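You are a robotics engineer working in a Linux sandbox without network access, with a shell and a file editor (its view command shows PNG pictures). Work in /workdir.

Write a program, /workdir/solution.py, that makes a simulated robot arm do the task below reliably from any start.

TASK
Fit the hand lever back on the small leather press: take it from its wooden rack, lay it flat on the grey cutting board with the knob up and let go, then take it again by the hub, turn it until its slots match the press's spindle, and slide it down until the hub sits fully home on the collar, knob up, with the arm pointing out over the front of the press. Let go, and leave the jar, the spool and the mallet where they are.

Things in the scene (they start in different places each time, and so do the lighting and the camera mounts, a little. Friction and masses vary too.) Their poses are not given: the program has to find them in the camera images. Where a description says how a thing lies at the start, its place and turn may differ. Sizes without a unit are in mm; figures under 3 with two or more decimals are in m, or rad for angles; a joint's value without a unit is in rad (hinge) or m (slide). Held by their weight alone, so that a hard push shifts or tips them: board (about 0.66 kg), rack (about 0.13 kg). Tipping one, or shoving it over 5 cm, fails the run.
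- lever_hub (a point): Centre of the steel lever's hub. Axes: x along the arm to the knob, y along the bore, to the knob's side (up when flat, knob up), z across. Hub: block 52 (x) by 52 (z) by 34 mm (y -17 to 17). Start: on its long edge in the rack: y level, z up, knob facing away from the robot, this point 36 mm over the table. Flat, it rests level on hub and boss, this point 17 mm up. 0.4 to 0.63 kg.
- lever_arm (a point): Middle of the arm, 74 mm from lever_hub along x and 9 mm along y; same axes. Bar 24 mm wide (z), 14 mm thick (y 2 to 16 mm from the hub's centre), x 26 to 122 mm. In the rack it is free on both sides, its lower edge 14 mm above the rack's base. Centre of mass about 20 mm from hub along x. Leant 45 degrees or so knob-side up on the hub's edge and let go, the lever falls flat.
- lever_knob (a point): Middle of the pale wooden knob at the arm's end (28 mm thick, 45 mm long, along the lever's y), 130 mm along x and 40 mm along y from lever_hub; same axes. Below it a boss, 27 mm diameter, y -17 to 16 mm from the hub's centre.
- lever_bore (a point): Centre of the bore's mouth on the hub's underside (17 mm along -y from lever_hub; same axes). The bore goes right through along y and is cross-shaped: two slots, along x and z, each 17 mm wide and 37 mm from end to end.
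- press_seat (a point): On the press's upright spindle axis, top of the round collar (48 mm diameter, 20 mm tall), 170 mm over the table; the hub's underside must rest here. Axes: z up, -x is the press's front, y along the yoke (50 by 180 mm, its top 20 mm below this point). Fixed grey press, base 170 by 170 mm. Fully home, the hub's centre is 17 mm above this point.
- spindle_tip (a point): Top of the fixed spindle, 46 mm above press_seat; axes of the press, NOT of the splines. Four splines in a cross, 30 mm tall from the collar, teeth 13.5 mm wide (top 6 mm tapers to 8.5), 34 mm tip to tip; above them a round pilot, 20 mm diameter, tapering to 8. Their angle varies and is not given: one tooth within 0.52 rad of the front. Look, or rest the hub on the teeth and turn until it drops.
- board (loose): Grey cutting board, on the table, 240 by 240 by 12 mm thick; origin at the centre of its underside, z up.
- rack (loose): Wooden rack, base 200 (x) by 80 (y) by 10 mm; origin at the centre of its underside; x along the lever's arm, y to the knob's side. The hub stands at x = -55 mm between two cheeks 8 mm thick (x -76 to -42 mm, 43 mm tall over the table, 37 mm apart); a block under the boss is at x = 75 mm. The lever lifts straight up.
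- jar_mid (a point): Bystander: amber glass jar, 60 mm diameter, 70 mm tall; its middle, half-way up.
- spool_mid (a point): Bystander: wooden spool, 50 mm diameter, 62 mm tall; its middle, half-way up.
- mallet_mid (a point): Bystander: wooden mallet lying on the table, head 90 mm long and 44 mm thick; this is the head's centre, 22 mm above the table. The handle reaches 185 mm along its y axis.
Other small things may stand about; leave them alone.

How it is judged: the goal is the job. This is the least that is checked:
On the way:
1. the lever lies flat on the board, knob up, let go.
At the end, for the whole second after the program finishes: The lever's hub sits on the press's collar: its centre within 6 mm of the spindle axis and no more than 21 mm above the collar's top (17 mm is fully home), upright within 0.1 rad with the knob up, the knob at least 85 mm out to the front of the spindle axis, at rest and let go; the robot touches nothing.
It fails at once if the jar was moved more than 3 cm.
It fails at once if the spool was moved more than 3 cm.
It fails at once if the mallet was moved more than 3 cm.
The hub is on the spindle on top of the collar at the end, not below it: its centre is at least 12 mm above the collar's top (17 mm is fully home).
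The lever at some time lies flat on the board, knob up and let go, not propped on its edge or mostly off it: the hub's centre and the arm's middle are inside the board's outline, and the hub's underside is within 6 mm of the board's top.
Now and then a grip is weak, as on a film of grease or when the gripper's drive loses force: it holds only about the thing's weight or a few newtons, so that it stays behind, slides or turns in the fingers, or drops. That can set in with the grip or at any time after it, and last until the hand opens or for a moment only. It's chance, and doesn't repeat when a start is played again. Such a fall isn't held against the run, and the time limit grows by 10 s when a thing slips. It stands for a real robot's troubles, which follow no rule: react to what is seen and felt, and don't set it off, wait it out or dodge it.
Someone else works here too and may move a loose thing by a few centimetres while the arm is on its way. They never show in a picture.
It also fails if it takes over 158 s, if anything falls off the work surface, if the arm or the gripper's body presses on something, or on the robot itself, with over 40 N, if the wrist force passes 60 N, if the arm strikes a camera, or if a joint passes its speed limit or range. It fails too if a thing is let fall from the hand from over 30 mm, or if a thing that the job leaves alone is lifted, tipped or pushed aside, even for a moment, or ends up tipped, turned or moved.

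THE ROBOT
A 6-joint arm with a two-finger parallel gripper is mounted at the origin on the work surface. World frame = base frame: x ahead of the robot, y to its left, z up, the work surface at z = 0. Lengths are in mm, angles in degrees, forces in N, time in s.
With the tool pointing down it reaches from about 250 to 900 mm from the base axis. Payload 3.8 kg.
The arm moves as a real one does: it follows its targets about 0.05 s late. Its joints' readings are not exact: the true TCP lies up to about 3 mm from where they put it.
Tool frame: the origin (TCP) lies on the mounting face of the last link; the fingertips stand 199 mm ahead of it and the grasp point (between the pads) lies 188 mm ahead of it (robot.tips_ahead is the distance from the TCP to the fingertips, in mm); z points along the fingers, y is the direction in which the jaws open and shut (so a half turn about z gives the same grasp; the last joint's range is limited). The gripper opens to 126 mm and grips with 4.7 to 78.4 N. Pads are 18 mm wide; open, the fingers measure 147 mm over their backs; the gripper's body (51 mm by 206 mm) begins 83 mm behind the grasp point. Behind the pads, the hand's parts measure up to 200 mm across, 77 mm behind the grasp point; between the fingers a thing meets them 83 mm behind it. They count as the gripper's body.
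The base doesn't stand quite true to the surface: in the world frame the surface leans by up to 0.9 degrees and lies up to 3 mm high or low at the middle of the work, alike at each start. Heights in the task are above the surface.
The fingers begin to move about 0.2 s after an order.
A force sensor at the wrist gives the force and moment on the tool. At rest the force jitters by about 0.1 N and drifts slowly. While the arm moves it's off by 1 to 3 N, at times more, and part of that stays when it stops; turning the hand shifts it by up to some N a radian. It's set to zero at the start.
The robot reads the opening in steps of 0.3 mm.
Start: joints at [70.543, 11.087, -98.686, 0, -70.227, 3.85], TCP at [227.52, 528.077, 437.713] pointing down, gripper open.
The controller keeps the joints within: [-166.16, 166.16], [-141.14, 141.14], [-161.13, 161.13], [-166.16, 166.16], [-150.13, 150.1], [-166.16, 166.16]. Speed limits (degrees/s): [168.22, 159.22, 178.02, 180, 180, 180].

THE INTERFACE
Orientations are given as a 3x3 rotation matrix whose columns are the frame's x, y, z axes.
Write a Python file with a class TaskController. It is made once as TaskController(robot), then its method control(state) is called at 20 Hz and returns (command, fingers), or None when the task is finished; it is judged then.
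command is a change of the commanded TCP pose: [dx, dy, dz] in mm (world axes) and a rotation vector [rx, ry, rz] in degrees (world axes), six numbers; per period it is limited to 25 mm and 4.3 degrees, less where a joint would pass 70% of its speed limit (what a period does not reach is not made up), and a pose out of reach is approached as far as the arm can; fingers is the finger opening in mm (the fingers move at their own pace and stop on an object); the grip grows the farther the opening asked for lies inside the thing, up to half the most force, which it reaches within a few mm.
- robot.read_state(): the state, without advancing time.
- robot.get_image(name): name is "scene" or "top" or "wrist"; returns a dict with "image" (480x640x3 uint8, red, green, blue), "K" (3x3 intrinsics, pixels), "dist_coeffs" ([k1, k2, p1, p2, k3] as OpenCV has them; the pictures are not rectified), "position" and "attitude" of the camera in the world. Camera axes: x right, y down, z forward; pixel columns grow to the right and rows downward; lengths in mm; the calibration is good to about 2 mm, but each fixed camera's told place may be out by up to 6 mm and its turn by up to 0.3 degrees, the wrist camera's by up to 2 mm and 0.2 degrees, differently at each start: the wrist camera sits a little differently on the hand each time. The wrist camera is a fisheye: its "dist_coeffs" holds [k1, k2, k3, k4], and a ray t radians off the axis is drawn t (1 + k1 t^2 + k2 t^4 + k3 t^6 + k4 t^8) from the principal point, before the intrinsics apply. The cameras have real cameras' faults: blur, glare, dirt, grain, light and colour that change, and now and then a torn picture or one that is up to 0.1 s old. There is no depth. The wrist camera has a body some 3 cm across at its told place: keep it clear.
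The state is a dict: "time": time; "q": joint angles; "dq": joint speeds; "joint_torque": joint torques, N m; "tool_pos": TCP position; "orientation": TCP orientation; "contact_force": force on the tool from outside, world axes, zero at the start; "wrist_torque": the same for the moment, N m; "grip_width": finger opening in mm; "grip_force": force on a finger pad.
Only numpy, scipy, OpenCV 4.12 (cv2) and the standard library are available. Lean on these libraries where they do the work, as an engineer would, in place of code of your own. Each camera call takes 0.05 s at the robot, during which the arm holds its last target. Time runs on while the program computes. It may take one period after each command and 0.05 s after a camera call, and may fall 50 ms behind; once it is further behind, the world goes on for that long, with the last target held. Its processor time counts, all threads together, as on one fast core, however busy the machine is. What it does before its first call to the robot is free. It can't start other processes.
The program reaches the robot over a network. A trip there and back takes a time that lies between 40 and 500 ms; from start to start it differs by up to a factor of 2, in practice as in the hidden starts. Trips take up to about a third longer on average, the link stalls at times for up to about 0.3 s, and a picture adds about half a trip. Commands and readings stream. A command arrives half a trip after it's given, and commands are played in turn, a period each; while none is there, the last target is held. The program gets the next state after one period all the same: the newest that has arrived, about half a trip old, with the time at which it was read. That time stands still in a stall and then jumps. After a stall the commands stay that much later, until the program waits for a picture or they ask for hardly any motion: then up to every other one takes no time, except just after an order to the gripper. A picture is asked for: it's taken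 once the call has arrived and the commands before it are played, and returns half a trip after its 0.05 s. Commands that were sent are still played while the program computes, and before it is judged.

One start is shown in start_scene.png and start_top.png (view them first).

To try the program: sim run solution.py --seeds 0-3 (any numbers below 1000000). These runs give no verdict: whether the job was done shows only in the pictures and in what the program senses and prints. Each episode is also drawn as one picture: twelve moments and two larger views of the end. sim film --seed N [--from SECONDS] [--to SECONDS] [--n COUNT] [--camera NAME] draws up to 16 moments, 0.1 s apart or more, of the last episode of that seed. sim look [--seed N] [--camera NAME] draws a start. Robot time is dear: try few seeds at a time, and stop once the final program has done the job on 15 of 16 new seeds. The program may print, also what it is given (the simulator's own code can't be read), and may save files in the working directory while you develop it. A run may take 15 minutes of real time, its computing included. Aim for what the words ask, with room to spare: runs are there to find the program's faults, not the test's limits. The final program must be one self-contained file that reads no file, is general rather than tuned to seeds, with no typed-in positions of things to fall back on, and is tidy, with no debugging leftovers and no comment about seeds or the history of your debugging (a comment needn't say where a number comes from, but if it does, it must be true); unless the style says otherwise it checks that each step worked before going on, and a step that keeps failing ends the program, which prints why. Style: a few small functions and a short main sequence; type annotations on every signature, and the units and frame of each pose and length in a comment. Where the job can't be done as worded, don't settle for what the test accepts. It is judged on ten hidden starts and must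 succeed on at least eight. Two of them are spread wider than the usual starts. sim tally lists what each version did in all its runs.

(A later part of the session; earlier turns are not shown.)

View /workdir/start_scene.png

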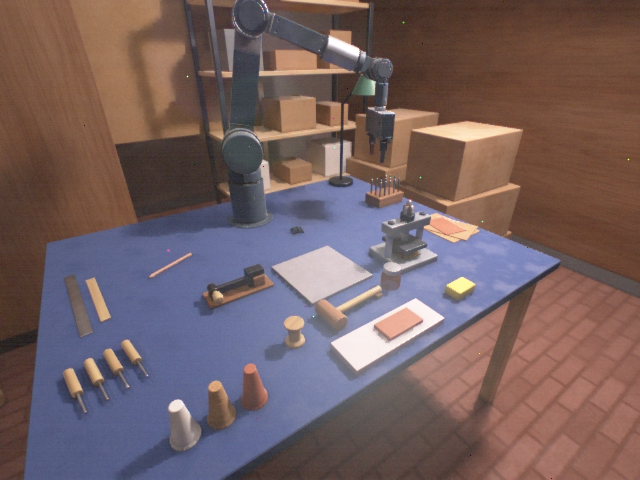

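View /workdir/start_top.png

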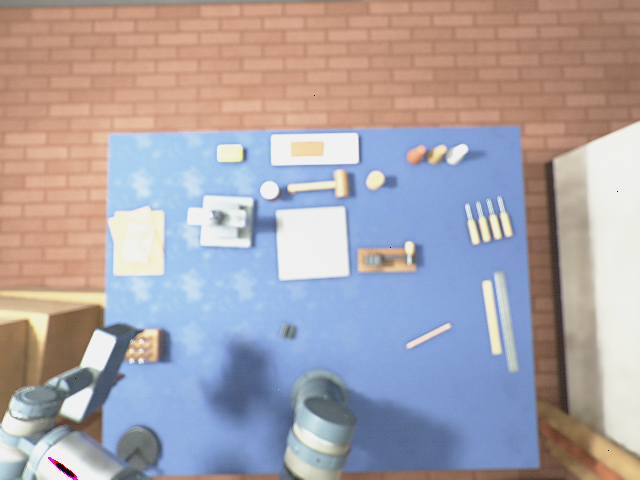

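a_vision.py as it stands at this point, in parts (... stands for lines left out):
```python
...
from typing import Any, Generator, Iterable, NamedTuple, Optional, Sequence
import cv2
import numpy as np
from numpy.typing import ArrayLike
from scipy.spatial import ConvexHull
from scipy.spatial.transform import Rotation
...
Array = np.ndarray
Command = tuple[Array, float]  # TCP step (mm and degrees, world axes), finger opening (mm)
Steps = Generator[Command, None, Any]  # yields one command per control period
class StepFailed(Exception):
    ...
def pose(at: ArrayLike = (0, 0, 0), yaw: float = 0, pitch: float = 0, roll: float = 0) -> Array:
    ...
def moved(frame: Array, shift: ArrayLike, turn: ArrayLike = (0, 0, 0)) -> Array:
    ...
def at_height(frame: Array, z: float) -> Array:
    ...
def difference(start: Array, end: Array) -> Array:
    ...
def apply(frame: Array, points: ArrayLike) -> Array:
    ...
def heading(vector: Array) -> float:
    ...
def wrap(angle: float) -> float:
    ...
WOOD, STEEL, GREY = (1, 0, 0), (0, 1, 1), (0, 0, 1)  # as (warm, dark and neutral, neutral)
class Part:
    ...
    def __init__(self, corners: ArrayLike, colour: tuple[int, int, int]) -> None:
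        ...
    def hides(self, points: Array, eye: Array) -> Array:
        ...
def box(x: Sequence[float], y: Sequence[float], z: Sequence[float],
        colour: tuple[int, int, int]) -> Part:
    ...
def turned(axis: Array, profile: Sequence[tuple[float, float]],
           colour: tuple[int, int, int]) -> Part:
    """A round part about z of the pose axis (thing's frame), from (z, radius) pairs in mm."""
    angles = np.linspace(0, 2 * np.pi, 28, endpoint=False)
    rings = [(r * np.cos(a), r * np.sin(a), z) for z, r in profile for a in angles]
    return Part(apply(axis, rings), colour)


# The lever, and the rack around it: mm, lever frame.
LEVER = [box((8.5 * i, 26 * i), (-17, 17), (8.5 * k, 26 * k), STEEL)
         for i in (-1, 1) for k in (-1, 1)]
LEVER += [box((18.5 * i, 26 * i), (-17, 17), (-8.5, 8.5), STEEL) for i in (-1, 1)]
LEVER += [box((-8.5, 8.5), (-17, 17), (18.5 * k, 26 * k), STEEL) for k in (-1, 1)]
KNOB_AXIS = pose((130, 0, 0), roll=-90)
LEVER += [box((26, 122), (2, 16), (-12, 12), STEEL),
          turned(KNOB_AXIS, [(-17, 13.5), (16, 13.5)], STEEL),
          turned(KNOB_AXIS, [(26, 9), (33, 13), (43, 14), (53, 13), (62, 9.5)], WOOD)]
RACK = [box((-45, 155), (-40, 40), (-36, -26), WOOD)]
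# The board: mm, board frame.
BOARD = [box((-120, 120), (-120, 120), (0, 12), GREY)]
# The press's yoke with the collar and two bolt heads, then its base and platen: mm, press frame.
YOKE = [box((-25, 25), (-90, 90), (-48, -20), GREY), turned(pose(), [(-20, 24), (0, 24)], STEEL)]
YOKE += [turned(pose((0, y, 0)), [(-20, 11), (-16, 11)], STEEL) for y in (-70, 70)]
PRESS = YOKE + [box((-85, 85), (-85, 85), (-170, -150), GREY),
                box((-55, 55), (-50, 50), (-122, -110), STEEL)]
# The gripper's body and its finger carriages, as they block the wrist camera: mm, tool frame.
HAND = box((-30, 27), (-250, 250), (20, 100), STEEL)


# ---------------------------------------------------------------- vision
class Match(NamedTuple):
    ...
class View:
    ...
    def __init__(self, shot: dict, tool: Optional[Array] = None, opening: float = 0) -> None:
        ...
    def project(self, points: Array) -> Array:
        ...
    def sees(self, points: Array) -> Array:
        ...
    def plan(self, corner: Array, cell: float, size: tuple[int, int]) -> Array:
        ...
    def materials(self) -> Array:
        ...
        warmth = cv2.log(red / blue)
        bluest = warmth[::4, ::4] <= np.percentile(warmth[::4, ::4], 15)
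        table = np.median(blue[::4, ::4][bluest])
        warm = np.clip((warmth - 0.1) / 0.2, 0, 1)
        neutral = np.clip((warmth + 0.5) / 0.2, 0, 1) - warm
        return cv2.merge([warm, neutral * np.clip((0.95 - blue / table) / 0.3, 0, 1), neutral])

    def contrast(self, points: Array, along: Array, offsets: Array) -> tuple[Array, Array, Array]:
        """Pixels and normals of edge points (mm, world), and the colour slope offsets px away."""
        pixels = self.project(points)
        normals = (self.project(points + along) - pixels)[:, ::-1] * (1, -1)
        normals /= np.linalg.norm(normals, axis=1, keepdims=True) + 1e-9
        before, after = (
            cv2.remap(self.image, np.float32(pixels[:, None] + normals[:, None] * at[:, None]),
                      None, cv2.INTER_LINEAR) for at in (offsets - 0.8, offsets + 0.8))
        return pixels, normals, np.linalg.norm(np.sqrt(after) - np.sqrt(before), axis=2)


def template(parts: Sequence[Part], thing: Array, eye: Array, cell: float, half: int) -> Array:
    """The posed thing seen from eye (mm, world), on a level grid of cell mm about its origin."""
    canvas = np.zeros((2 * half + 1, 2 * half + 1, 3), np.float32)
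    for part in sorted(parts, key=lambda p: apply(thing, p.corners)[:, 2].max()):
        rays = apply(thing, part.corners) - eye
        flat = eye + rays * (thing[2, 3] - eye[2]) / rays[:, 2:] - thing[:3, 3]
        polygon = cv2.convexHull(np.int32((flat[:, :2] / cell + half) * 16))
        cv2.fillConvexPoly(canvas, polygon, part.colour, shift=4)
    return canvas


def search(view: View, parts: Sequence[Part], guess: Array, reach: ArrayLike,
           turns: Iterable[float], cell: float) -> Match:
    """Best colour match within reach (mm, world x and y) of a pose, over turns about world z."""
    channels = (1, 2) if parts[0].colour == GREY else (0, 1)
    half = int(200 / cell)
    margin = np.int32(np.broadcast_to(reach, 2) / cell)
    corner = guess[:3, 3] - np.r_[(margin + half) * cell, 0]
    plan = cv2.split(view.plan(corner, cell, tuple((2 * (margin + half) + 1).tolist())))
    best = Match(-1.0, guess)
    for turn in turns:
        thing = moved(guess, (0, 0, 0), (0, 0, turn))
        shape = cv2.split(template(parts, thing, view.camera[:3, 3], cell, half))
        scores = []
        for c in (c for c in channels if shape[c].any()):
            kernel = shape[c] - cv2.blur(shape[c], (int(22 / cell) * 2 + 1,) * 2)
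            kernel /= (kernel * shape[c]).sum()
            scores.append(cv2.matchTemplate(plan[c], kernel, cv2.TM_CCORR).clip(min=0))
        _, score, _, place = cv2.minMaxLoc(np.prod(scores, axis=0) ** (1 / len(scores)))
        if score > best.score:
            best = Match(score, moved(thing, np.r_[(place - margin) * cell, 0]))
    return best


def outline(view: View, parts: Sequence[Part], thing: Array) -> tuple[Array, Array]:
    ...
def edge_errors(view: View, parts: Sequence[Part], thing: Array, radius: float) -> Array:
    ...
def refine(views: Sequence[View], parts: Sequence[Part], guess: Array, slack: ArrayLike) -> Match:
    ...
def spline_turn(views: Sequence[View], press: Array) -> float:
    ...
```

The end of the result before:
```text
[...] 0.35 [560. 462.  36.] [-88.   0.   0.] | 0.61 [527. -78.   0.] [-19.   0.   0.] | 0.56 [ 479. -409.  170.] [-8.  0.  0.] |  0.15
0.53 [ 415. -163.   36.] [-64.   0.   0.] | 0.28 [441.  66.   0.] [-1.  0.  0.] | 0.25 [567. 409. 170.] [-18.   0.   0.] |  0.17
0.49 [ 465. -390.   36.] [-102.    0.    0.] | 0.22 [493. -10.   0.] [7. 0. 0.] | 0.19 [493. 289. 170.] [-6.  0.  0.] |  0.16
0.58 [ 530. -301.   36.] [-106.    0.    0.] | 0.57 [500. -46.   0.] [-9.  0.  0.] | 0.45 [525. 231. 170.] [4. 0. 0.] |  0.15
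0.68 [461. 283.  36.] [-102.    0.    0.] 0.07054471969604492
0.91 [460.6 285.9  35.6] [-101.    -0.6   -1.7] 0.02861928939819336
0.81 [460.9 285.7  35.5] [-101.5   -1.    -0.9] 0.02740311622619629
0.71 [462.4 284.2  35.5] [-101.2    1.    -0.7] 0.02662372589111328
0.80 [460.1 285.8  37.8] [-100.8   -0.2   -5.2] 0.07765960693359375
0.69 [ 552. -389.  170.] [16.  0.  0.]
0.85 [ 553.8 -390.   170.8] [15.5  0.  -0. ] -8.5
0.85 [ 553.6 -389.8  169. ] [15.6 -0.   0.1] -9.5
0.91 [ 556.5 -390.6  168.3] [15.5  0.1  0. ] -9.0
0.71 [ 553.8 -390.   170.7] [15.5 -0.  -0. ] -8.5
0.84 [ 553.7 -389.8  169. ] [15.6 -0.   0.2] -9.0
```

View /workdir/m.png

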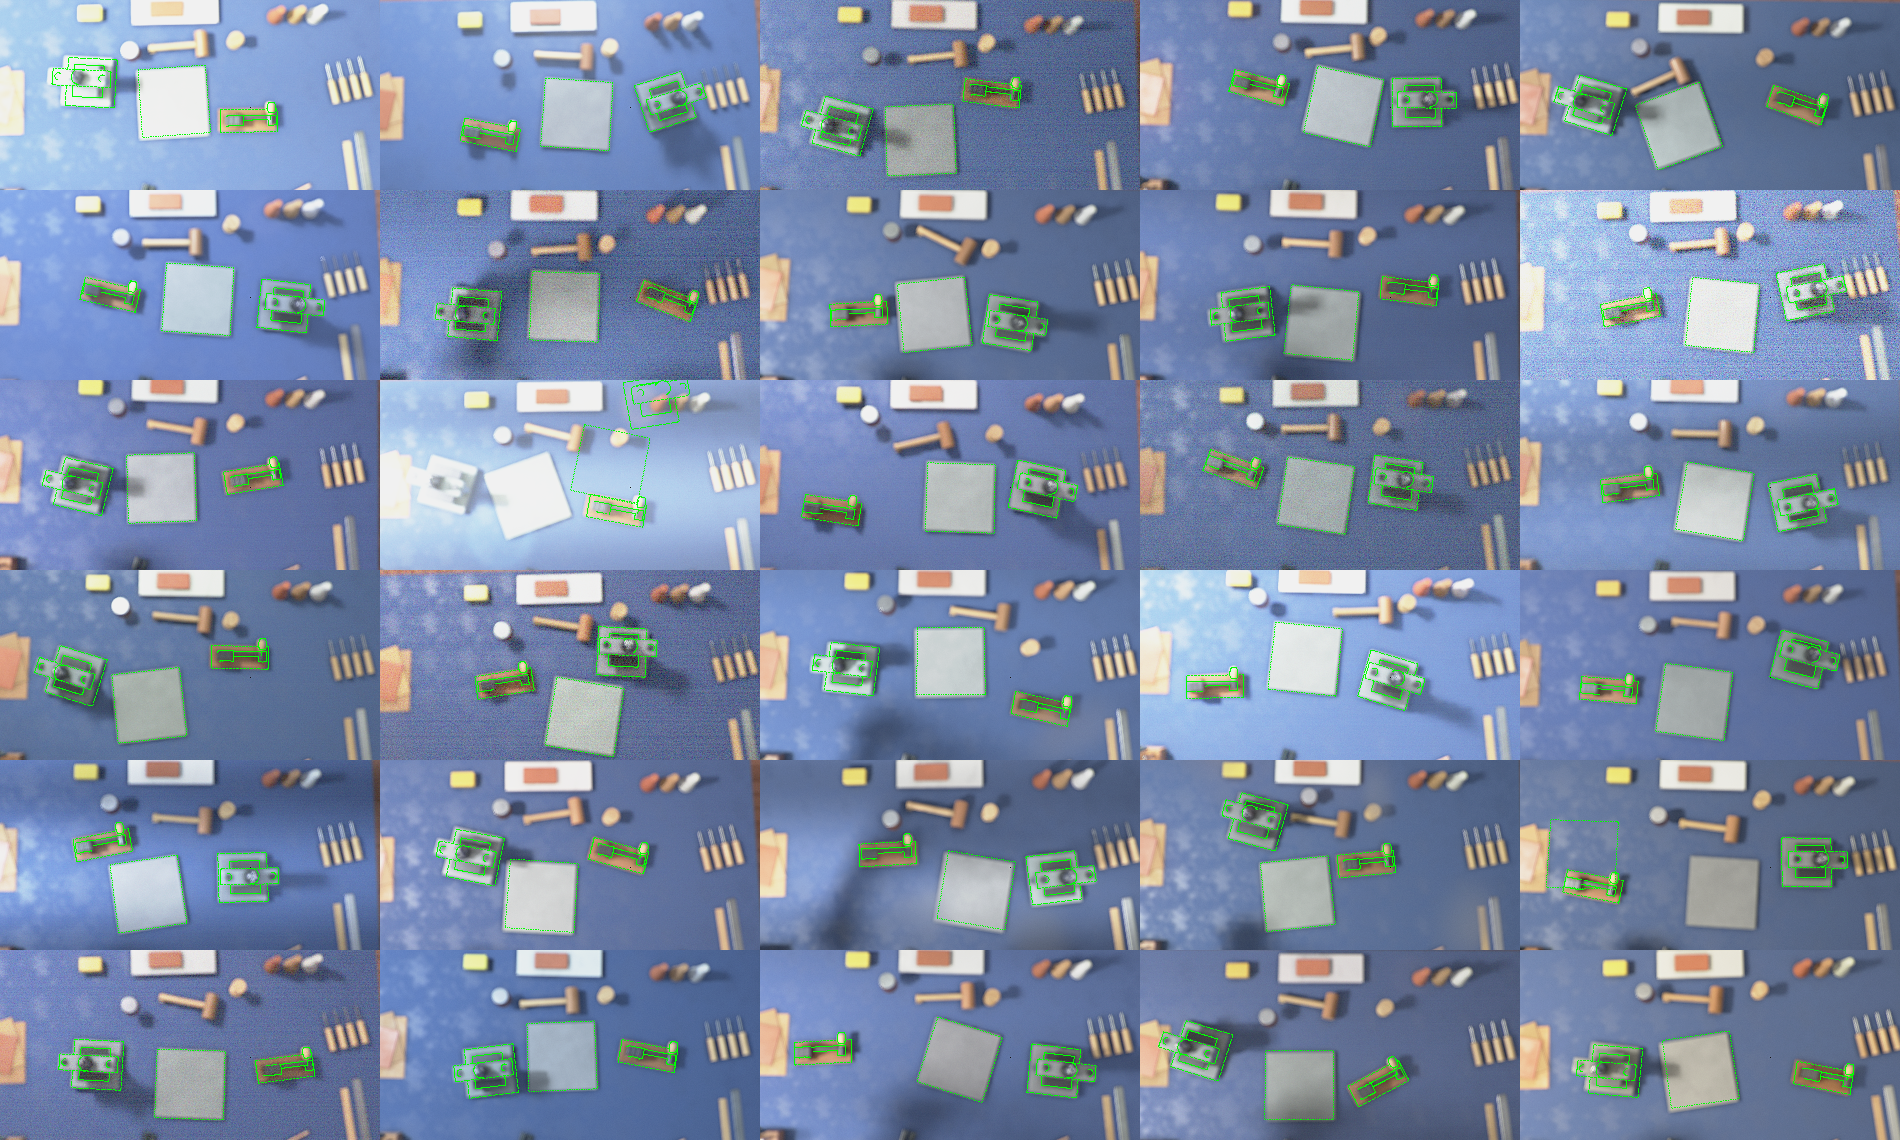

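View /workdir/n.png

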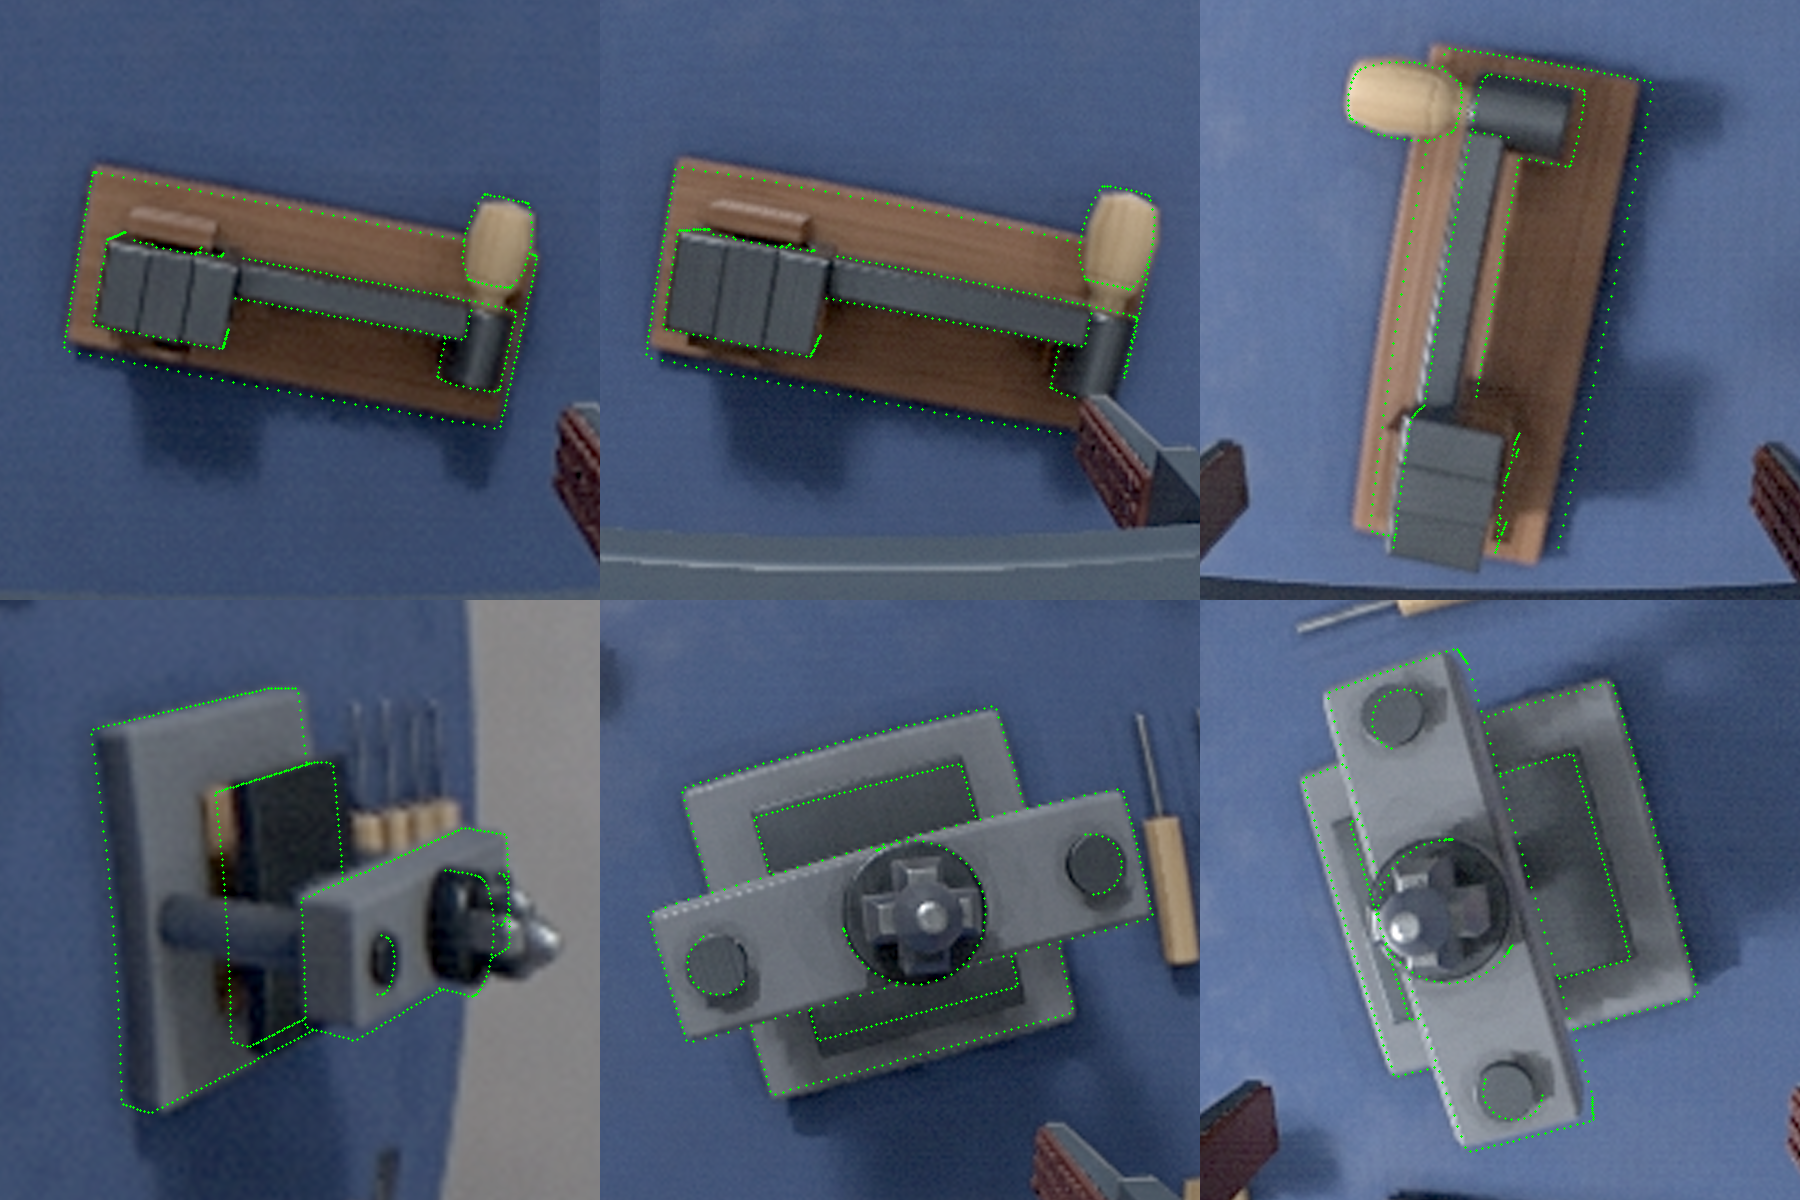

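```bash
cd /workdir; python3 - <<'E'
s=open('a_vision.py').read()
a=s.index('    def plan(');b=s.index('    def contrast(')
s=s[:a]+'''    def plan(self, corner: Array, cell: float, size: tuple[int, int]) -> tuple[Array, Array]:
        """The picture on a level grid of cell mm from corner (mm, world), and where it is valid."""
        to_ray = self.camera[:3, :3].T @ np.c_[(cell, 0, 0), (0, cell, 0),
                                               corner - self.camera[:3, 3]]
        maps = self.model.initUndistortRectifyMap(*self.lens, np.eye(3), np.linalg.inv(to_ray),
                                                  size, cv2.CV_32FC1)
        grid = np.stack(np.meshgrid(*(np.linspace(0, n * cell, 50) for n in size), 0), axis=-1)
        seen = np.float32(self.sees(corner + grid.reshape(-1, 3))).reshape(50, 50)
        smooth = cv2.GaussianBlur(self.image, (0, 0), 0.8)
        return cv2.remap(smooth, *maps, cv2.INTER_LINEAR), cv2.resize(seen, size) > 0.5

'''+s[b:]
s=s.replace('def template(','''def materials(image: Array, valid: Array) -> list[Array]:
    """Maps, 0 to 1, of what is warm, dark and neutral, and neutral. The blue table is none."""
    red, _, blue = cv2.split(image + 4)
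    warmth = cv2.log(red / blue)
    area_warmth = cv2.blur(warmth, (7, 7))
    table_warmth = min(np.percentile(area_warmth[valid], 20), -0.15)
    table_light = np.median(blue[valid & (area_warmth <= np.percentile(area_warmth[valid], 40))])
    warm = np.clip((warmth - 0.1) / 0.2, 0, 1)
    neutral = np.clip((0.68 - warmth / table_warmth) / 0.25, 0, 1) - warm
    dark = np.clip((0.95 - blue / table_light) / 0.3, 0, 1)
    return [np.float32(share * valid) for share in (warm, neutral * dark, neutral)]


def template(''')
s=s.replace("plan = cv2.split(view.plan(","plan = materials(*view.plan(")
s=s.replace("box((-55, 55), (-50, 50), (-122, -110), STEEL)","box((-58, 58), (-49, 49), (-116, -104), STEEL)").replace("[(-20, 11), (-16, 11)]","[(-20, 10.5), (-17, 10.5)]")
s=s.replace("[(-20, 10.5)","[(-19.7, 10.5)").replace("[(-20, 24)","[(-19.7, 24)")
open('a_vision.py','w').write(s)
E
python3 t1.py | cut -c1-170
cat > b_motion.py <<'E'
# ---------------------------------------------------------------- the arm

PERIOD = 0.05  # s
PADS = pose((0, 0, 188), roll=180)  # the grasp frame in the tool frame: between the pads, z back
OPEN = 100.0  # mm, finger opening for looking and reaching
CLEAR = 260.0  # mm, world height of the grasp frame at which hand and lever pass over the press


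class Dropped(StepFailed):
    """The lever has left the fingers."""


class Arm:
    """Motions of the grasp frame (world poses), as generators of controller commands."""

    def __init__(self, robot: Any) -> None:
        self.robot = robot
        self.state = robot.read_state()
        self.target = self.measured()
        self.fingers = OPEN
        self.held_width = 0.0  # mm; 0 with an empty hand
        camera = robot.get_image("wrist")["position"]
        self.eye = apply(np.linalg.inv(self.target), camera)  # mm, grasp frame

    def measured(self) -> Array:
        """Pose of the grasp frame by the newest joint readings."""
        tool = pose(self.state["tool_pos"])
        tool[:3, :3] = self.state["orientation"]
        return tool @ PADS

    def look(self) -> View:
        """Take a wrist picture."""
        shot = self.robot.get_image("wrist")
        self.state = self.robot.read_state()
        return View(shot, self.measured() @ np.linalg.inv(PADS), self.state["grip_width"])

    def step(self, goal: Array) -> Steps:
        """Command a pose for one period, and see that a held lever is still there."""
        change = difference(self.target @ np.linalg.inv(PADS), goal @ np.linalg.inv(PADS))
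        self.target = goal
        yield change, self.fingers
        if self.state["grip_width"] < self.held_width - 4:
            self.held_width = 0.0
            raise Dropped("the lever slipped out of the fingers")

    def settle(self) -> Steps:
        """Wait until the readings show the arm at rest at its target."""
        recent: dict[float, Array] = {}
        for _ in range(60):
            yield from self.step(self.target)
            error = recent[self.state["time"]] = difference(self.target, self.measured())
            last = np.array(list(recent.values())[-4:])
            if len(last) == 4 and np.ptp(last, axis=0).max() < 0.3 and np.abs(error).max() < 3:
                return
        if np.abs(error).max() >= 3:
            self.target = self.measured()
            raise StepFailed("the arm did not reach its target")

    def glide(self, goal: Array, speed: float = 350) -> Steps:
        """Go straight to a pose at about speed (mm/s), turning the way the last joint can."""
        ends = []
        for frame in (self.target, goal):
            angles = Rotation.from_matrix(frame[:3, :3]).as_euler("ZYX", degrees=True)
            angles[0] = heading(frame[:, 3]) + twist(frame)
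            ends.append(np.r_[frame[:3, 3], angles])
        span = ends[1] - ends[0]
        seconds = max(np.linalg.norm(span[:3]) / speed, np.linalg.norm(span[3:]) / 45)
        count = int((seconds + min(0.5, 3 * np.sqrt(seconds))) / PERIOD) + 1
        for u in np.arange(1, count + 1) / count:
            now = ends[0] + span * (10 * u ** 3 - 15 * u ** 4 + 6 * u ** 5)
            yield from self.step(pose(now[:3], *now[3:]))

    def move(self, goal: Array, speed: float = 350) -> Steps:
        """Go straight to a pose and come to rest."""
        yield from self.glide(goal, speed)
        yield from self.settle()

    def travel(self, goal: Array, over: float = CLEAR) -> Steps:
        """Go to a pose, crossing the table no lower than world height over (mm)."""
        yield from self.glide(at_height(self.target, max(over, self.target[2, 3])))
        yield from self.glide(at_height(goal, max(over, goal[2, 3])))
        yield from self.move(goal)

    def feel_down(self, depth: float, force: float = 6, yielding: bool = False) -> Steps:
        """Sink by up to depth (mm); returns whether an upward force (N) stopped the hand.

        The target leads the newest reading only by a little, which bounds the contact force
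        however late the readings are. A yielding hand gives way to sideways forces.
        """
        tare, start, top = self.state["contact_force"], self.measured()[2, 3], self.target[2, 3]
        for _ in range(int(60 + 12 * depth)):
            felt, sunk = self.state["contact_force"] - tare, start - self.measured()[2, 3]
            if felt[2] > force:
                yield from self.step(at_height(self.target, top - sunk - 0.3))
                return True
            if sunk > depth - 1:
                break
            aside = 0.01 * np.clip(felt[:2] - np.clip(felt[:2], -3, 3), -8, 8) * yielding
            z = max(self.target[2, 3] - 0.45, top - sunk - 3, top - depth)
            yield from self.step(at_height(moved(self.target, (*aside, 0)), z))
        return False

    def grip(self, width: float) -> Steps:
        """Close on something width mm wide, and check that it is there."""
        self.fingers = width - 12
        yield from self.wait_for_fingers(width + 3)
        if abs(self.state["grip_width"] - width) > 3:
            raise StepFailed("the fingers did not close on the hub")
        self.held_width = width

    def release(self, opening: float) -> Steps:
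        """Open the fingers gently to opening (mm)."""
        self.held_width = 0.0
        for self.fingers in np.linspace(self.state["grip_width"] - 4, opening, 14):
            yield from self.step(self.target)
        for _ in range(40):
            if self.state["grip_width"] > opening - 2:
                return
            yield from self.step(self.target)
        raise StepFailed("the fingers did not open")

    def wait_for_fingers(self, below: float) -> Steps:
        """Wait until the opening has been under below (mm) for a moment, or time is up."""
        closed = set()
        for _ in range(70):
            yield from self.step(self.target)
            if self.state["grip_width"] < below:
                closed.add(self.state["time"])
            if len(closed) > 7:
                return

    def viewpoint(self, point: Array, yaw: float, z: float) -> Array:
        """Upright pose at world height z (mm) that puts the camera over a world point."""
        return at_height(pose(point, yaw) @ pose(-self.eye), z)


def twist(grasp: Array) -> float:
    """Turn (degrees) of a grasp pose from the outward direction: nearly the last joint's angle."""
    return wrap(heading(grasp[:, 0]) - heading(grasp[:, 3]))


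E
cat > c_task.py <<'E'
# ---------------------------------------------------------------- finding things

WORK_MIDDLE, WORK_REACH = (520, 0), (290, 560)  # mm, world: the area that is searched
FOUND = 0.55  # share of an outline that has to be seen
LEVEL = (10, 10, 4, 0.3, 0.3, 10)  # slack (mm, degrees) of a thing that stands level
LOOSE = (10, 10, 6, 3, 3, 10)  # and of one that may lean
# The ways the lever can rest, over a point of the table: flat, on either edge, knob down.
FLAT = pose((0, 0, 17), roll=90)
RESTS = [FLAT, pose((0, 0, 26)), pose((0, 0, 26), roll=180), pose((0, 0, 24), 0, -17, -90)]


def spot(view: View, parts: Sequence[Part], guess: Array, slack: ArrayLike,
         beside: Sequence[Part] = ()) -> Match:
    """Find a thing within some centimetres of a pose; the parts beside it help to know it."""
    rough = search(view, [*parts, *beside], guess, 70, range(-24, 25, 3), 2)
    fine = refine([view], parts, rough.pose, slack)
    return Match(fine.score * min(1, rough.score / 0.25), fine.pose)


def find(views: Sequence[View], parts: Sequence[Part], rest: Array, turns: range) -> Match:
    """Search each view of the work area for a thing, and test the finds in the last view."""
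    middle = moved(rest, (*WORK_MIDDLE, 0))
    finds = [search(view, parts, middle, WORK_REACH, turns, 5).pose for view in views]
    return max((spot(views[-1], parts, found, LEVEL) for found in finds), key=lambda m: m.score)


def survey(arm: Arm) -> Steps:
    """Returns rough poses of the racked lever, the board and the press."""
    top = View(arm.robot.get_image("top"))
    for aside in (0, 80, -80):
        yield from arm.move(arm.viewpoint(np.array([WORK_MIDDLE[0] - 30, aside, 0]), 0, 350))
        views = [top, arm.look()]
        # The press looks alike from both sides; the one that faces the robot is its front.
        finds = [find(views, LEVER + RACK, pose((0, 0, 36), -90), range(-72, 73, 8)),
                 find(views, BOARD, pose(), range(-45, 45, 6)),
                 find(views, PRESS, pose((0, 0, 170)), range(-64, 65, 8))]
        if min(found.score for found in finds) > FOUND:
            return [found.pose for found in finds]
    raise StepFailed("the rack, the board and the press were not all found")


def measure_spindle(arm: Arm, press: Array) -> Steps:
    """Returns the pose that the lever has when it is home.

    The last picture is taken with the hand turned as it will be to fit the lever, so that
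    the camera mount's error is the same for the spindle as for the hub in the hand.
    """
    yaw, turns = heading(press[:, 0]), []
    for _ in range(5):
        yield from arm.travel(arm.viewpoint(press[:3, 3], yaw, 205 if turns else CLEAR), 0)
        views = [arm.look(), arm.look()]
        found = refine(views, YOKE, spot(views[0], PRESS, press, LEVEL).pose, LEVEL)
        if found.score > FOUND:
            press = found.pose
            turns.append(spline_turn(views, press))
            yaw = heading(press[:, 0]) + turns[-1]
            if len(turns) > 1 and abs(turns[-1] - turns[-2]) < 5:
                return press @ pose(yaw=turns[-1] + 180) @ FLAT
    raise StepFailed("the spindle could not be measured")


def is_on_edge(lever: Array) -> bool:
    """Whether the lever's bore is nearer to level than to upright."""
    return abs(lever[2, 1]) < 0.7


def hub_grasps(lever: Array) -> list[Array]:
    """The two grasps of the hub from above, near the centre of mass (poses in the lever frame).

    With the first, the camera is on the side away from the lever's arm.
    """
    if is_on_edge(lever):
        above = pose(roll=0 if lever[2, 2] > 0 else 180) @ pose((18, 0, 21.5))
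    else:
        above = pose(roll=-90 if lever[2, 1] > 0 else 90) @ pose((16, 0, 2))
    return [above @ pose(yaw=180), above]


def sight_lever(arm: Arm, guess: Array, beside: Sequence[Part]) -> Steps:
    """Look at the lever from straight above its guessed pose; returns its pose."""
    grasp = guess @ choose_grasp(guess)
    goal = arm.viewpoint(apply(guess, (45, 0, 0)), heading(grasp[:, 0]), guess[2, 3] + 100)
    near = np.linalg.norm(difference(arm.target, goal)[:2]) < 130
    yield from arm.travel(goal, goal[2, 3] if near else max(CLEAR, goal[2, 3]))
    for _ in range(2):
        found = spot(arm.look(), LEVER, guess, LOOSE, beside)
        if found.score > FOUND:
            return found.pose
    raise StepFailed("the lever is not where it was expected")


def find_lost_lever(arm: Arm, last: Array) -> Steps:
    """Look for the lever, however it rests, around its last known pose; returns a rough pose."""
    yield from arm.travel(arm.viewpoint(last[:3, 3], heading(last[:, 3]), CLEAR + 20))
    view, below = arm.look(), (*last[:2, 3], 8)
    guesses = [search(view, LEVER, moved(rest, below), 250, range(0, 360, 8), 4).pose
               for rest in RESTS]
    finds = [spot(view, LEVER, guess, LOOSE) for guess in [last, *guesses]]
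    return max(finds, key=lambda m: m.score).pose


def lies_on_board(lever: Array, board: Array) -> bool:
    """Whether the lever is flat on the board, knob up, with hub and arm well inside its edges."""
    points = apply(np.linalg.inv(board) @ lever, [(0, -17, 0), (74, -17, 0)])  # mm, board frame
    return bool(lever[2, 1] > 0.99 and np.abs(points[:, :2]).max() < 108
                and abs(points[0, 2] - 12) < 8)


def is_home(lever: Array, home: Array) -> bool:
    """Whether the lever sits on the collar, in line with the teeth."""
    error = difference(home, lever)
    return bool(np.linalg.norm(error[:2]) < 5 and abs(error[2]) < 4
                and np.linalg.norm(error[3:5]) < 5 and abs(error[5]) < 15)


# ---------------------------------------------------------------- handling the lever

LEAN = 50  # degrees from standing on edge, at which the lever is let go to fall flat


def choose_grasp(lever: Array) -> Array:
    """The grasp (lever frame) that suits the last joint and, if flat, the way to the press."""
    grasps = hub_grasps(lever)
    if not is_on_edge(lever) and abs(twist(lever @ grasps[0])) < 152:
        return grasps[0]
    return min(grasps, key=lambda grasp: abs(twist(lever @ grasp)))


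def pick(arm: Arm, lever: Array, grasp: Array) -> Steps:
    """Take the lever with a grasp (lever frame) and lift it, unless it has been moved."""
    for height in (45, 0):
        yield from arm.move(lever @ grasp @ pose((0, 0, height)), 150)
        found = refine([arm.look()], LEVER, lever, (4, 4, 1, 0.2, 0.2, 1))
        if found.score < 0.45 or np.linalg.norm(difference(lever, found.pose)[:3]) > 4:
            raise StepFailed("the lever has moved")
    yield from arm.grip(34 if is_on_edge(lever) else 52)
    yield from arm.move(moved(arm.target, (0, 0, 25)), 60)


def place_on_board(lever: Array, grasp: Array, board: Array, home: Array) -> Array:
    """The lever's pose when it is let go on the board: flat, or leant if it is held on edge.

    It lies aslant, so that a leant hand is away from the press and the wrist is not stretched.
    """
    side = np.sign(wrap(heading(home[:, 3]) - heading(board[:, 3])))
    outward = heading(board[:, 3]) + 40 * side
    if is_on_edge(lever):
        up = np.sign(lever[2, 2])
        lying = pose(yaw=outward - 90 * up, roll=90 - up * (90 - LEAN))
    else:
        lying = pose(yaw=outward - 90, roll=90)
    hub = apply(board, (0, 0, 12)) - 45 * lying[:3, 0]
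    away = np.r_[hub[:2] - home[:2, 3], 0]
    hub += away * max(0, 235 / np.linalg.norm(away) - 1) + 30 * np.r_[lying[:2, 1], 0]
    lowest = min(apply(lying, part.corners)[:, 2].min() for part in LEVER)
    return moved(lying, hub - (0, 0, lowest))


def lay_down(arm: Arm, lever: Array, grasp: Array, board: Array, home: Array) -> Steps:
    """Set the held lever on the board and let it go; returns the flat pose it should take."""
    goal = place_on_board(lever, grasp, board, home)
    yield from arm.travel(moved(goal @ grasp, (0, 0, 20)), max(135, arm.target[2, 3]))
    if not (yield from arm.feel_down(35)):
        raise StepFailed("the lever did not meet the board")
    yield from arm.release(arm.held_width + 20)
    yield from arm.glide(arm.target @ pose((0, 0, 45)), 45)
    arm.fingers = OPEN
    under = at_height(moved(goal, -30 * goal[:3, 1]), board[2, 3] + 12)
    return pose(under[:3, 3], heading(goal[:, 0])) @ FLAT


def measure_grasp(arm: Arm, grasp: Array) -> Array:
    """The true grasp (lever frame) of the flat, held lever, if it is near the one expected."""
    for _ in range(2):
        view = arm.look()
        expected = arm.measured() @ np.linalg.inv(grasp)
        found = refine([view], LEVER, expected, (4, 4, 3, 1, 1, 1))
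        error = difference(expected, found.pose)
        if found.score > 0.45 and np.linalg.norm(error[:3]) < 8 and np.linalg.norm(error[3:]) < 4:
            return np.linalg.inv(found.pose) @ arm.measured()
    raise StepFailed("the lever has shifted in the fingers")


def fit(arm: Arm, grasp: Array, home: Array) -> Steps:
    """Carry the held lever to the spindle, slide it down to the collar and let go."""
    grasp = measure_grasp(arm, grasp)
    yield from arm.travel(at_height(home @ grasp, CLEAR))
    seat = home @ measure_grasp(arm, grasp)
    above = moved(seat, (0, 0, 48))
    yield from arm.move(moved(above, difference(arm.measured(), arm.target)[:3]))
    for turn in (6, -12, 18, -24, 32, -40, 0):
        yield from arm.feel_down(arm.measured()[2, 3] - seat[2, 3] + 8, 9, yielding=True)
        if arm.measured()[2, 3] - seat[2, 3] < 5:
            yield from arm.release(80)
            arm.fingers = OPEN
            return
        yield from arm.move(moved(arm.target, (0, 0, 3)))
        yield from arm.move(moved(home, (0, 0, 0), (0, 0, turn)) @ np.linalg.inv(home) @ arm.target)
    raise StepFailed("the hub does not go down over the teeth")


def job(arm: Arm) -> Steps:
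    """Look at the lever and do what its state calls for, until it is seen to be home."""
    lever, board, press = yield from survey(arm)
    home = yield from measure_spindle(arm, press)
    beside, was_laid = RACK, False
    for _ in range(9):
        try:
            lever = yield from sight_lever(arm, lever, beside)
            if is_home(lever, home):
                return
            if not was_laid and not is_on_edge(lever):
                board = spot(arm.look(), BOARD, board, LEVEL).pose
                was_laid = lies_on_board(lever, board)
            grasp = choose_grasp(lever)
            yield from pick(arm, lever, grasp)
            beside = []
            if was_laid:
                yield from fit(arm, grasp, home)
                lever = home
            else:
                lever = yield from lay_down(arm, lever, grasp, board, home)
        except StepFailed as trouble:
            raise
    raise StepFailed("the lever is still not home after many tries")


class TaskController:
    """Runs the job, one command per control period."""

    def __init__(self, robot: Any) -> None:
        self.arm = Arm(robot)
        self.steps = job(self.arm)

    def control(self, state: dict) -> Optional[Command]:
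        self.arm.state = state
        try:
            return next(self.steps)
        except StopIteration:
            print("Done: the lever is home on the press.")
        except StepFailed as trouble:
            print(f"Giving up: {trouble}.")
        return None
E
cat > hooks.py <<'E'

# ---- dev hooks
import pickle as _pk, time as _tm, inspect as _in
_D={'log':[],'views':[],'calls':[]}
def _f(x):
    if isinstance(x,Match): return f"{x.score:.2f} {_f(x.pose)}"
    if isinstance(x,np.ndarray) and x.shape==(4,4): return ' '.join('%.1f'%v for v in x[:3,3])+' / '+' '.join('%.1f'%v for v in Rotation.from_matrix(x[:3,:3]).as_euler('ZYX',degrees=True))
    if isinstance(x,(list,tuple)): return '; '.join(_f(i) for i in x)
    return str(x)[:60]
_T=[]
def _say(s): _T.append('%.1f v%d %s'%(_D['log'][-1]['time'] if _D['log'] else 0,len(_D['views'])-1,s))
_print=print
def print(*a): _say('PRINT '+' '.join(map(str,a))); _print('%.1f'%_D['log'][-1]['time'],*a)
def _wrap(fn,n):
    if _in.isgeneratorfunction(fn):
        def g(*a,**k):
            _say('> '+n); r=yield from fn(*a,**k); _say('< %s %s'%(n,_f(r))); return r
    else:
        def g(*a,**k):
            r=fn(*a,**k); _say('  %s %s'%(n,_f(r)))
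            if n=='refine': _D['calls'].append(([v.idx for v in a[0]],len(a[1]),a[2],a[3],r.pose,r.score))
            return r
    return g
for _n in 'search refine spline_turn survey measure_spindle sight_lever find_lost_lever lies_on_board is_home pick lay_down measure_grasp fit'.split():
    if _n in globals(): globals()[_n]=_wrap(globals()[_n],_n)
for _n in 'feel_down grip release'.split(): setattr(Arm,_n,_wrap(getattr(Arm,_n),_n))
_vi=View.__init__
def _v(s,shot,tool=None,opening=0): _vi(s,shot,tool,opening); s.idx=len(_D['views']); _D['views'].append((dict(shot),tool,opening))
View.__init__=_v
_c=TaskController.control
def _ctl(s,st):
    _D['log'].append(dict(st,target=s.arm.target,fingers=s.arm.fingers,held=s.arm.held_width))
    try: r=_c(s,st)
    except Exception:
        import traceback; print(traceback.format_exc()); r=None
    big=np.linalg.norm(st['contact_force'])>45 and not hasattr(s,'big')
    if big: s.big=1
    if r is None or big or len(_D['log'])%300==1:
        tag='%04d'%(int(_D['views'][0][0]['position'][0]*1000)%10000)
        _pk.dump(_D,open(f'd/{tag}.pk','wb')); open(f'd/{tag}.txt','w').write('\n'.join(_T)+'\n')
        if len(_D['log'])==1: _print('tag',tag)
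    return r
TaskController.control=_ctl
E
cat > mk.sh <<'E'
cat a_vision.py b_motion.py c_task.py > solution.py; cat solution.py hooks.py > dev.py
E
sh mk.sh
cat > ik.py <<'E'
from solution import *
from scipy.optimize import least_squares
def fk(q,all=False):
    T=[pose((0,0,309.6),q[0])];T.append(T[-1]@pose(pitch=q[1])@pose((0,15.3,459.8)));T.append(T[-1]@pose(pitch=-q[2])@pose((0,0,515.6),q[3]));T.append(T[-1]@pose((0,-54,0),pitch=-q[4]));T.append(T[-1]@pose((0,0,148.6),q[5]+180))
    return T if all else T[-1]@PADS
def ik(G,q):
    for i in range(4):
        F=fk(q);J=np.array([difference(F,fk(q+d*.01))*100 for d in np.eye(6)]).T;q=q+np.linalg.solve(J,difference(F,G))
        if abs(difference(fk(q),G)).max()<.2:break
    return q
if __name__=='__main__':
  for rk,yw,bd,pr in [((460,286),-101,(510,-68),(553,-390)),((450,450),-120,(400,-130),(553,-390)),((450,450),-60,(600,30),(553,-390)),((620,230),-60,(600,30),(553,-390)),((430,-390),-120,(400,100),(553,390)),((430,-390),-60,(600,-50),(553,390)),((600,-120),-120,(400,100),(553,390)),((600,-120),-120,(600,0),(553,390))]:
    L=pose((*rk,36),yw);B=pose((*bd,0));H=pose((*pr,187))
    for k,g in enumerate(hub_grasps(L)):
        a=Arm.__new__(Arm);a.target=at_height(L@g,135);a.fingers=0;a.held_width=0;a.state={'grip_width':0};tw=twist(a.target)
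        q=np.array([heading(L[:,3]),10,-110,0,-60,-tw]);q=ik(a.target,ik(a.target,q));Q=[q];G=place_on_board(L,g,B,H)@g
        for goal in(at_height(G,135),G):
            for _ in a.glide(goal): Q.append(ik(a.target,Q[-1]))
        Q=np.array(Q);print(rk,yw,k,'tw',round(tw),round(twist(G)),'max',abs(Q).max(0).round(),'min q5',abs(Q[:,4]).min().round(),'v',(abs(np.diff(Q,axis=0)).max()*20).round())
E
python3 ik.py
```

```text
0.58 [ 483. -193.   36.] [-90.   0.   0.] | 0.67 [553.  20.   0.] [1. 0. 0.] | 0.26 [629. 298. 170.] [-4.  0.  0.] |  0.19
0.50 [455. 293.  36.] [-102.    0.    0.] | 0.83 [510. -68.   0.] [-5.  0.  0.] | 0.58 [ 548. -381.  170.] [16.  0.  0.] |  0.17
0.49 [ 589. -140.   36.] [-98.   0.   0.] | 0.79 [423.  62.   0.] [1. 0. 0.] | 0.57 [477. 335. 170.] [-16.   0.   0.] |  0.17
0.61 [625. 263.  36.] [-106.    0.    0.] | 0.76 [540. -90.   0.] [-13.   0.   0.] | 0.62 [ 545. -349.  170.] [0. 0. 0.] |  0.17
0.55 [ 552. -303.   36.] [-110.    0.    0.] | 0.78 [475.  70.   0.] [19.  0.  0.] | 0.45 [551. 363. 170.] [-16.   0.   0.] |  0.17
0.39 [563. 293.  36.] [-104.    0.    0.] | 0.83 [528. -73.   0.] [-5.  0.  0.] | 0.60 [ 494. -374.  170.] [-8.  0.  0.] |  0.17
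0.46 [ 535. -335.   36.] [-110.    0.    0.] | 0.73 [505. -23.   0.] [-3.  0.  0.] | 0.52 [485. 292. 170.] [-6.  0.  0.] |  0.18
0.60 [483. 335.  36.] [-90.   0.   0.] | 0.67 [477.  14.   0.] [5. 0. 0.] | 0.64 [ 442. -251.  170.] [-12.   0.   0.] |  0.18
0.55 [ 559. -273.   36.] [-98.   0.   0.] | 0.73 [445. -15.   0.] [-7.  0.  0.] | 0.56 [482. 249. 170.] [6. 0. 0.] |  0.18
0.54 [485. 293.  36.] [-80.   0.   0.] | 0.74 [473. -82.   0.] [-7.  0.  0.] | 0.60 [ 546. -378.  170.] [10.  0.  0.] |  0.17
0.57 [ 553. -213.   36.] [-82.   0.   0.] | 0.84 [535.  57.   0.] [1. 0. 0.] | 0.45 [551. 338. 170.] [-14.   0.   0.] |  0.17
0.30 [ 460. -150.   36.] [-102.    0.    0.] | 0.77 [510. 105.   0.] [19.  0.  0.] | 0.09 [219. 570. 170.] [24.  0.  0.] |  0.17
0.66 [469. 430.  36.] [-98.   0.   0.] | 0.75 [500. -75.   0.] [-3.  0.  0.] | 0.63 [ 522. -351.  170.] [-14.   0.   0.] |  0.18
0.44 [625. 348.  36.] [-110.    0.    0.] | 0.79 [510.   5.   0.] [-11.   0.   0.] | 0.64 [ 546. -274.  170.] [-10.   0.   0.] |  0.17
0.60 [533. 295.  36.] [-84.   0.   0.] | 0.73 [482. -55.   0.] [-9.  0.  0.] | 0.65 [ 474. -347.  170.] [10.  0.  0.] |  0.18
0.56 [ 603. -168.   36.] [-92.   0.   0.] | 0.81 [440. 102.   0.] [5. 0. 0.] | 0.56 [548. 361. 170.] [-18.   0.   0.] |  0.18
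0.53 [510. 243.  36.] [-82.   0.   0.] | 0.71 [397. -90.   0.] [-11.   0.   0.] | 0.58 [ 619. -229.  170.] [-4.  0.  0.] |  0.18
0.60 [ 430. -310.   36.] [-104.    0.    0.] | 0.69 [590. -45.   0.] [-1.  0.  0.] | 0.54 [571. 305. 170.] [-8.  0.  0.] |  0.18
0.51 [510. 420.  36.] [-90.   0.   0.] | 0.86 [605.  45.   0.] [-7.  0.  0.] | 0.65 [ 521. -246.  170.] [-18.   0.   0.] |  0.18
0.56 [503. 371.  36.] [-96.   0.   0.] | 0.83 [450.  15.   0.] [-9.  0.  0.] | 0.63 [ 592. -362.  170.] [-16.   0.   0.] |  0.18
0.40 [613. 320.  36.] [-82.   0.   0.] | 0.83 [445. 105.   0.] [9. 0. 0.] | 0.47 [ 495. -229.  170.] [0. 0. 0.] |  0.18
0.55 [ 585. -168.   36.] [-106.    0.    0.] | 0.61 [436.  68.   0.] [-5.  0.  0.] | 0.41 [579. 290. 170.] [-14.   0.   0.] |  0.18
0.60 [585. 232.  36.] [-88.   0.   0.] | 0.58 [ 448. -130.    0.] [-11.   0.   0.] | 0.43 [ 487. -406.  170.] [4. 0. 0.] |  0.19
0.57 [ 543. -118.   36.] [-88.   0.   0.] | 0.84 [445.  75.   0.] [5. 0. 0.] | 0.55 [703. 211. 170.] [-16.   0.   0.] |  0.18
0.44 [485. 426.  36.] [-102.    0.    0.] | 0.71 [445. -85.   0.] [-5.  0.  0.] | 0.63 [ 546. -386.  170.] [-2.  0.  0.] |  0.18
0.64 [ 483. -325.   36.] [-84.   0.   0.] | 0.82 [443. -42.   0.] [-3.  0.  0.] | 0.65 [515. 282. 170.] [-4.  0.  0.] |  0.18
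0.57 [ 545. -267.   36.] [-102.    0.    0.] | 0.85 [540. -15.   0.] [1. 0. 0.] | 0.44 [492. 234. 170.] [4. 0. 0.] |  0.18
0.57 [560. 462.  36.] [-88.   0.   0.] | 0.82 [527. -75.   0.] [-17.   0.   0.] | 0.64 [ 479. -407.  170.] [-8.  0.  0.] |  0.18
0.55 [ 415. -163.   36.] [-64.   0.   0.] | 0.84 [435.  60.   0.] [-1.  0.  0.] | 0.50 [570. 412. 170.] [-18.   0.   0.] |  0.18
0.51 [ 465. -388.   36.] [-102.    0.    0.] | 0.60 [488.  -6.   0.] [7. 0. 0.] | 0.35 [500. 295. 170.] [-8.  0.  0.] |  0.18
0.59 [ 527. -298.   36.] [-104.    0.    0.] | 0.73 [497. -43.   0.] [-11.   0.   0.] | 0.59 [525. 231. 170.] [4. 0. 0.] |  0.18
0.69 [461. 283.  36.] [-102.    0.    0.] 0.08416223526000977
0.91 [460.6 285.9  35.6] [-101.    -0.6   -1.7] 0.035428524017333984
0.81 [460.9 285.7  35.5] [-101.5   -1.    -0.9] 0.037278175354003906
0.71 [462.4 284.2  35.5] [-101.2    1.    -0.7] 0.034979820251464844
0.80 [460.1 285.8  37.8] [-100.8   -0.2   -5.2] 0.1015024185180664
0.72 [ 552. -389.  170.] [16.  0.  0.]
0.84 [ 553.7 -390.   169.4] [15.5  0.   0.1] -8.5
0.84 [ 553.6 -389.8  169. ] [15.6 -0.   0.1] -9.5
0.89 [ 556.6 -390.5  167.9] [15.5  0.1  0.1] -9.5
0.71 [ 553.6 -390.   169.5] [15.5 -0.   0.2] -8.5
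0.84 [ 553.7 -389.9  169. ] [15.5 -0.   0.2] -9.0
(460, 286) -101 0 tw 49 48 max [ 35.  21. 140.  97.  56.  64.] min q5 38.0 v 109.0
(460, 286) -101 1 tw -131 -132 max [ 35.  21. 140.  97.  56. 244.] min q5 38.0 v 109.0
(450, 450) -120 0 tw 15 48 max [ 48.  22. 150.  93.  59.  70.] min q5 47.0 v 65.0
(450, 450) -120 1 tw -165 -132 max [ 48.  22. 150.  93.  59. 250.] min q5 47.0 v 65.0
(450, 450) -60 0 tw 77 48 max [ 47.  26. 131.  97.  60.  73.] min q5 30.0 v 133.0
(450, 450) -60 1 tw -103 -132 max [ 47.  26. 131.  97.  60. 238.] min q5 30.0 v 133.0
(620, 230) -60 0 tw 101 48 max [ 25.  27. 130.  97.  61.  98.] min q5 24.0 v 192.0
(620, 230) -60 1 tw -79 -132 max [ 25.  27. 130.  97.  61. 238.] min q5 24.0 v 192.0
(430, -390) -120 0 tw 104 127 max [ 40.  19. 146.  81.  58. 237.] min q5 38.0 v 99.0
(430, -390) -120 1 tw -76 -53 max [ 40.  19. 146.  81.  58.  80.] min q5 38.0 v 99.0
(430, -390) -60 0 tw 163 128 max [ 39.  23. 124.  86.  58. 225.] min q5 43.0 v 85.0
(430, -390) -60 1 tw -17 -52 max [ 39.  23. 124.  86.  58.  45.] min q5 43.0 v 85.0
(600, -120) -120 0 tw 73 127 max [ 23.  21. 146.  81.  59. 237.] min q5 26.0 v 171.0
(600, -120) -120 1 tw -107 -53 max [ 23.  21. 146.  81.  59. 111.] min q5 26.0 v 171.0
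(600, -120) -120 0 tw 73 128 max [ 22.  23. 125.  86.  59. 225.] min q5 23.0 v 193.0
(600, -120) -120 1 tw -107 -52 max [ 22.  23. 125.  86.  59. 111.] min q5 23.0 v 193.0
```

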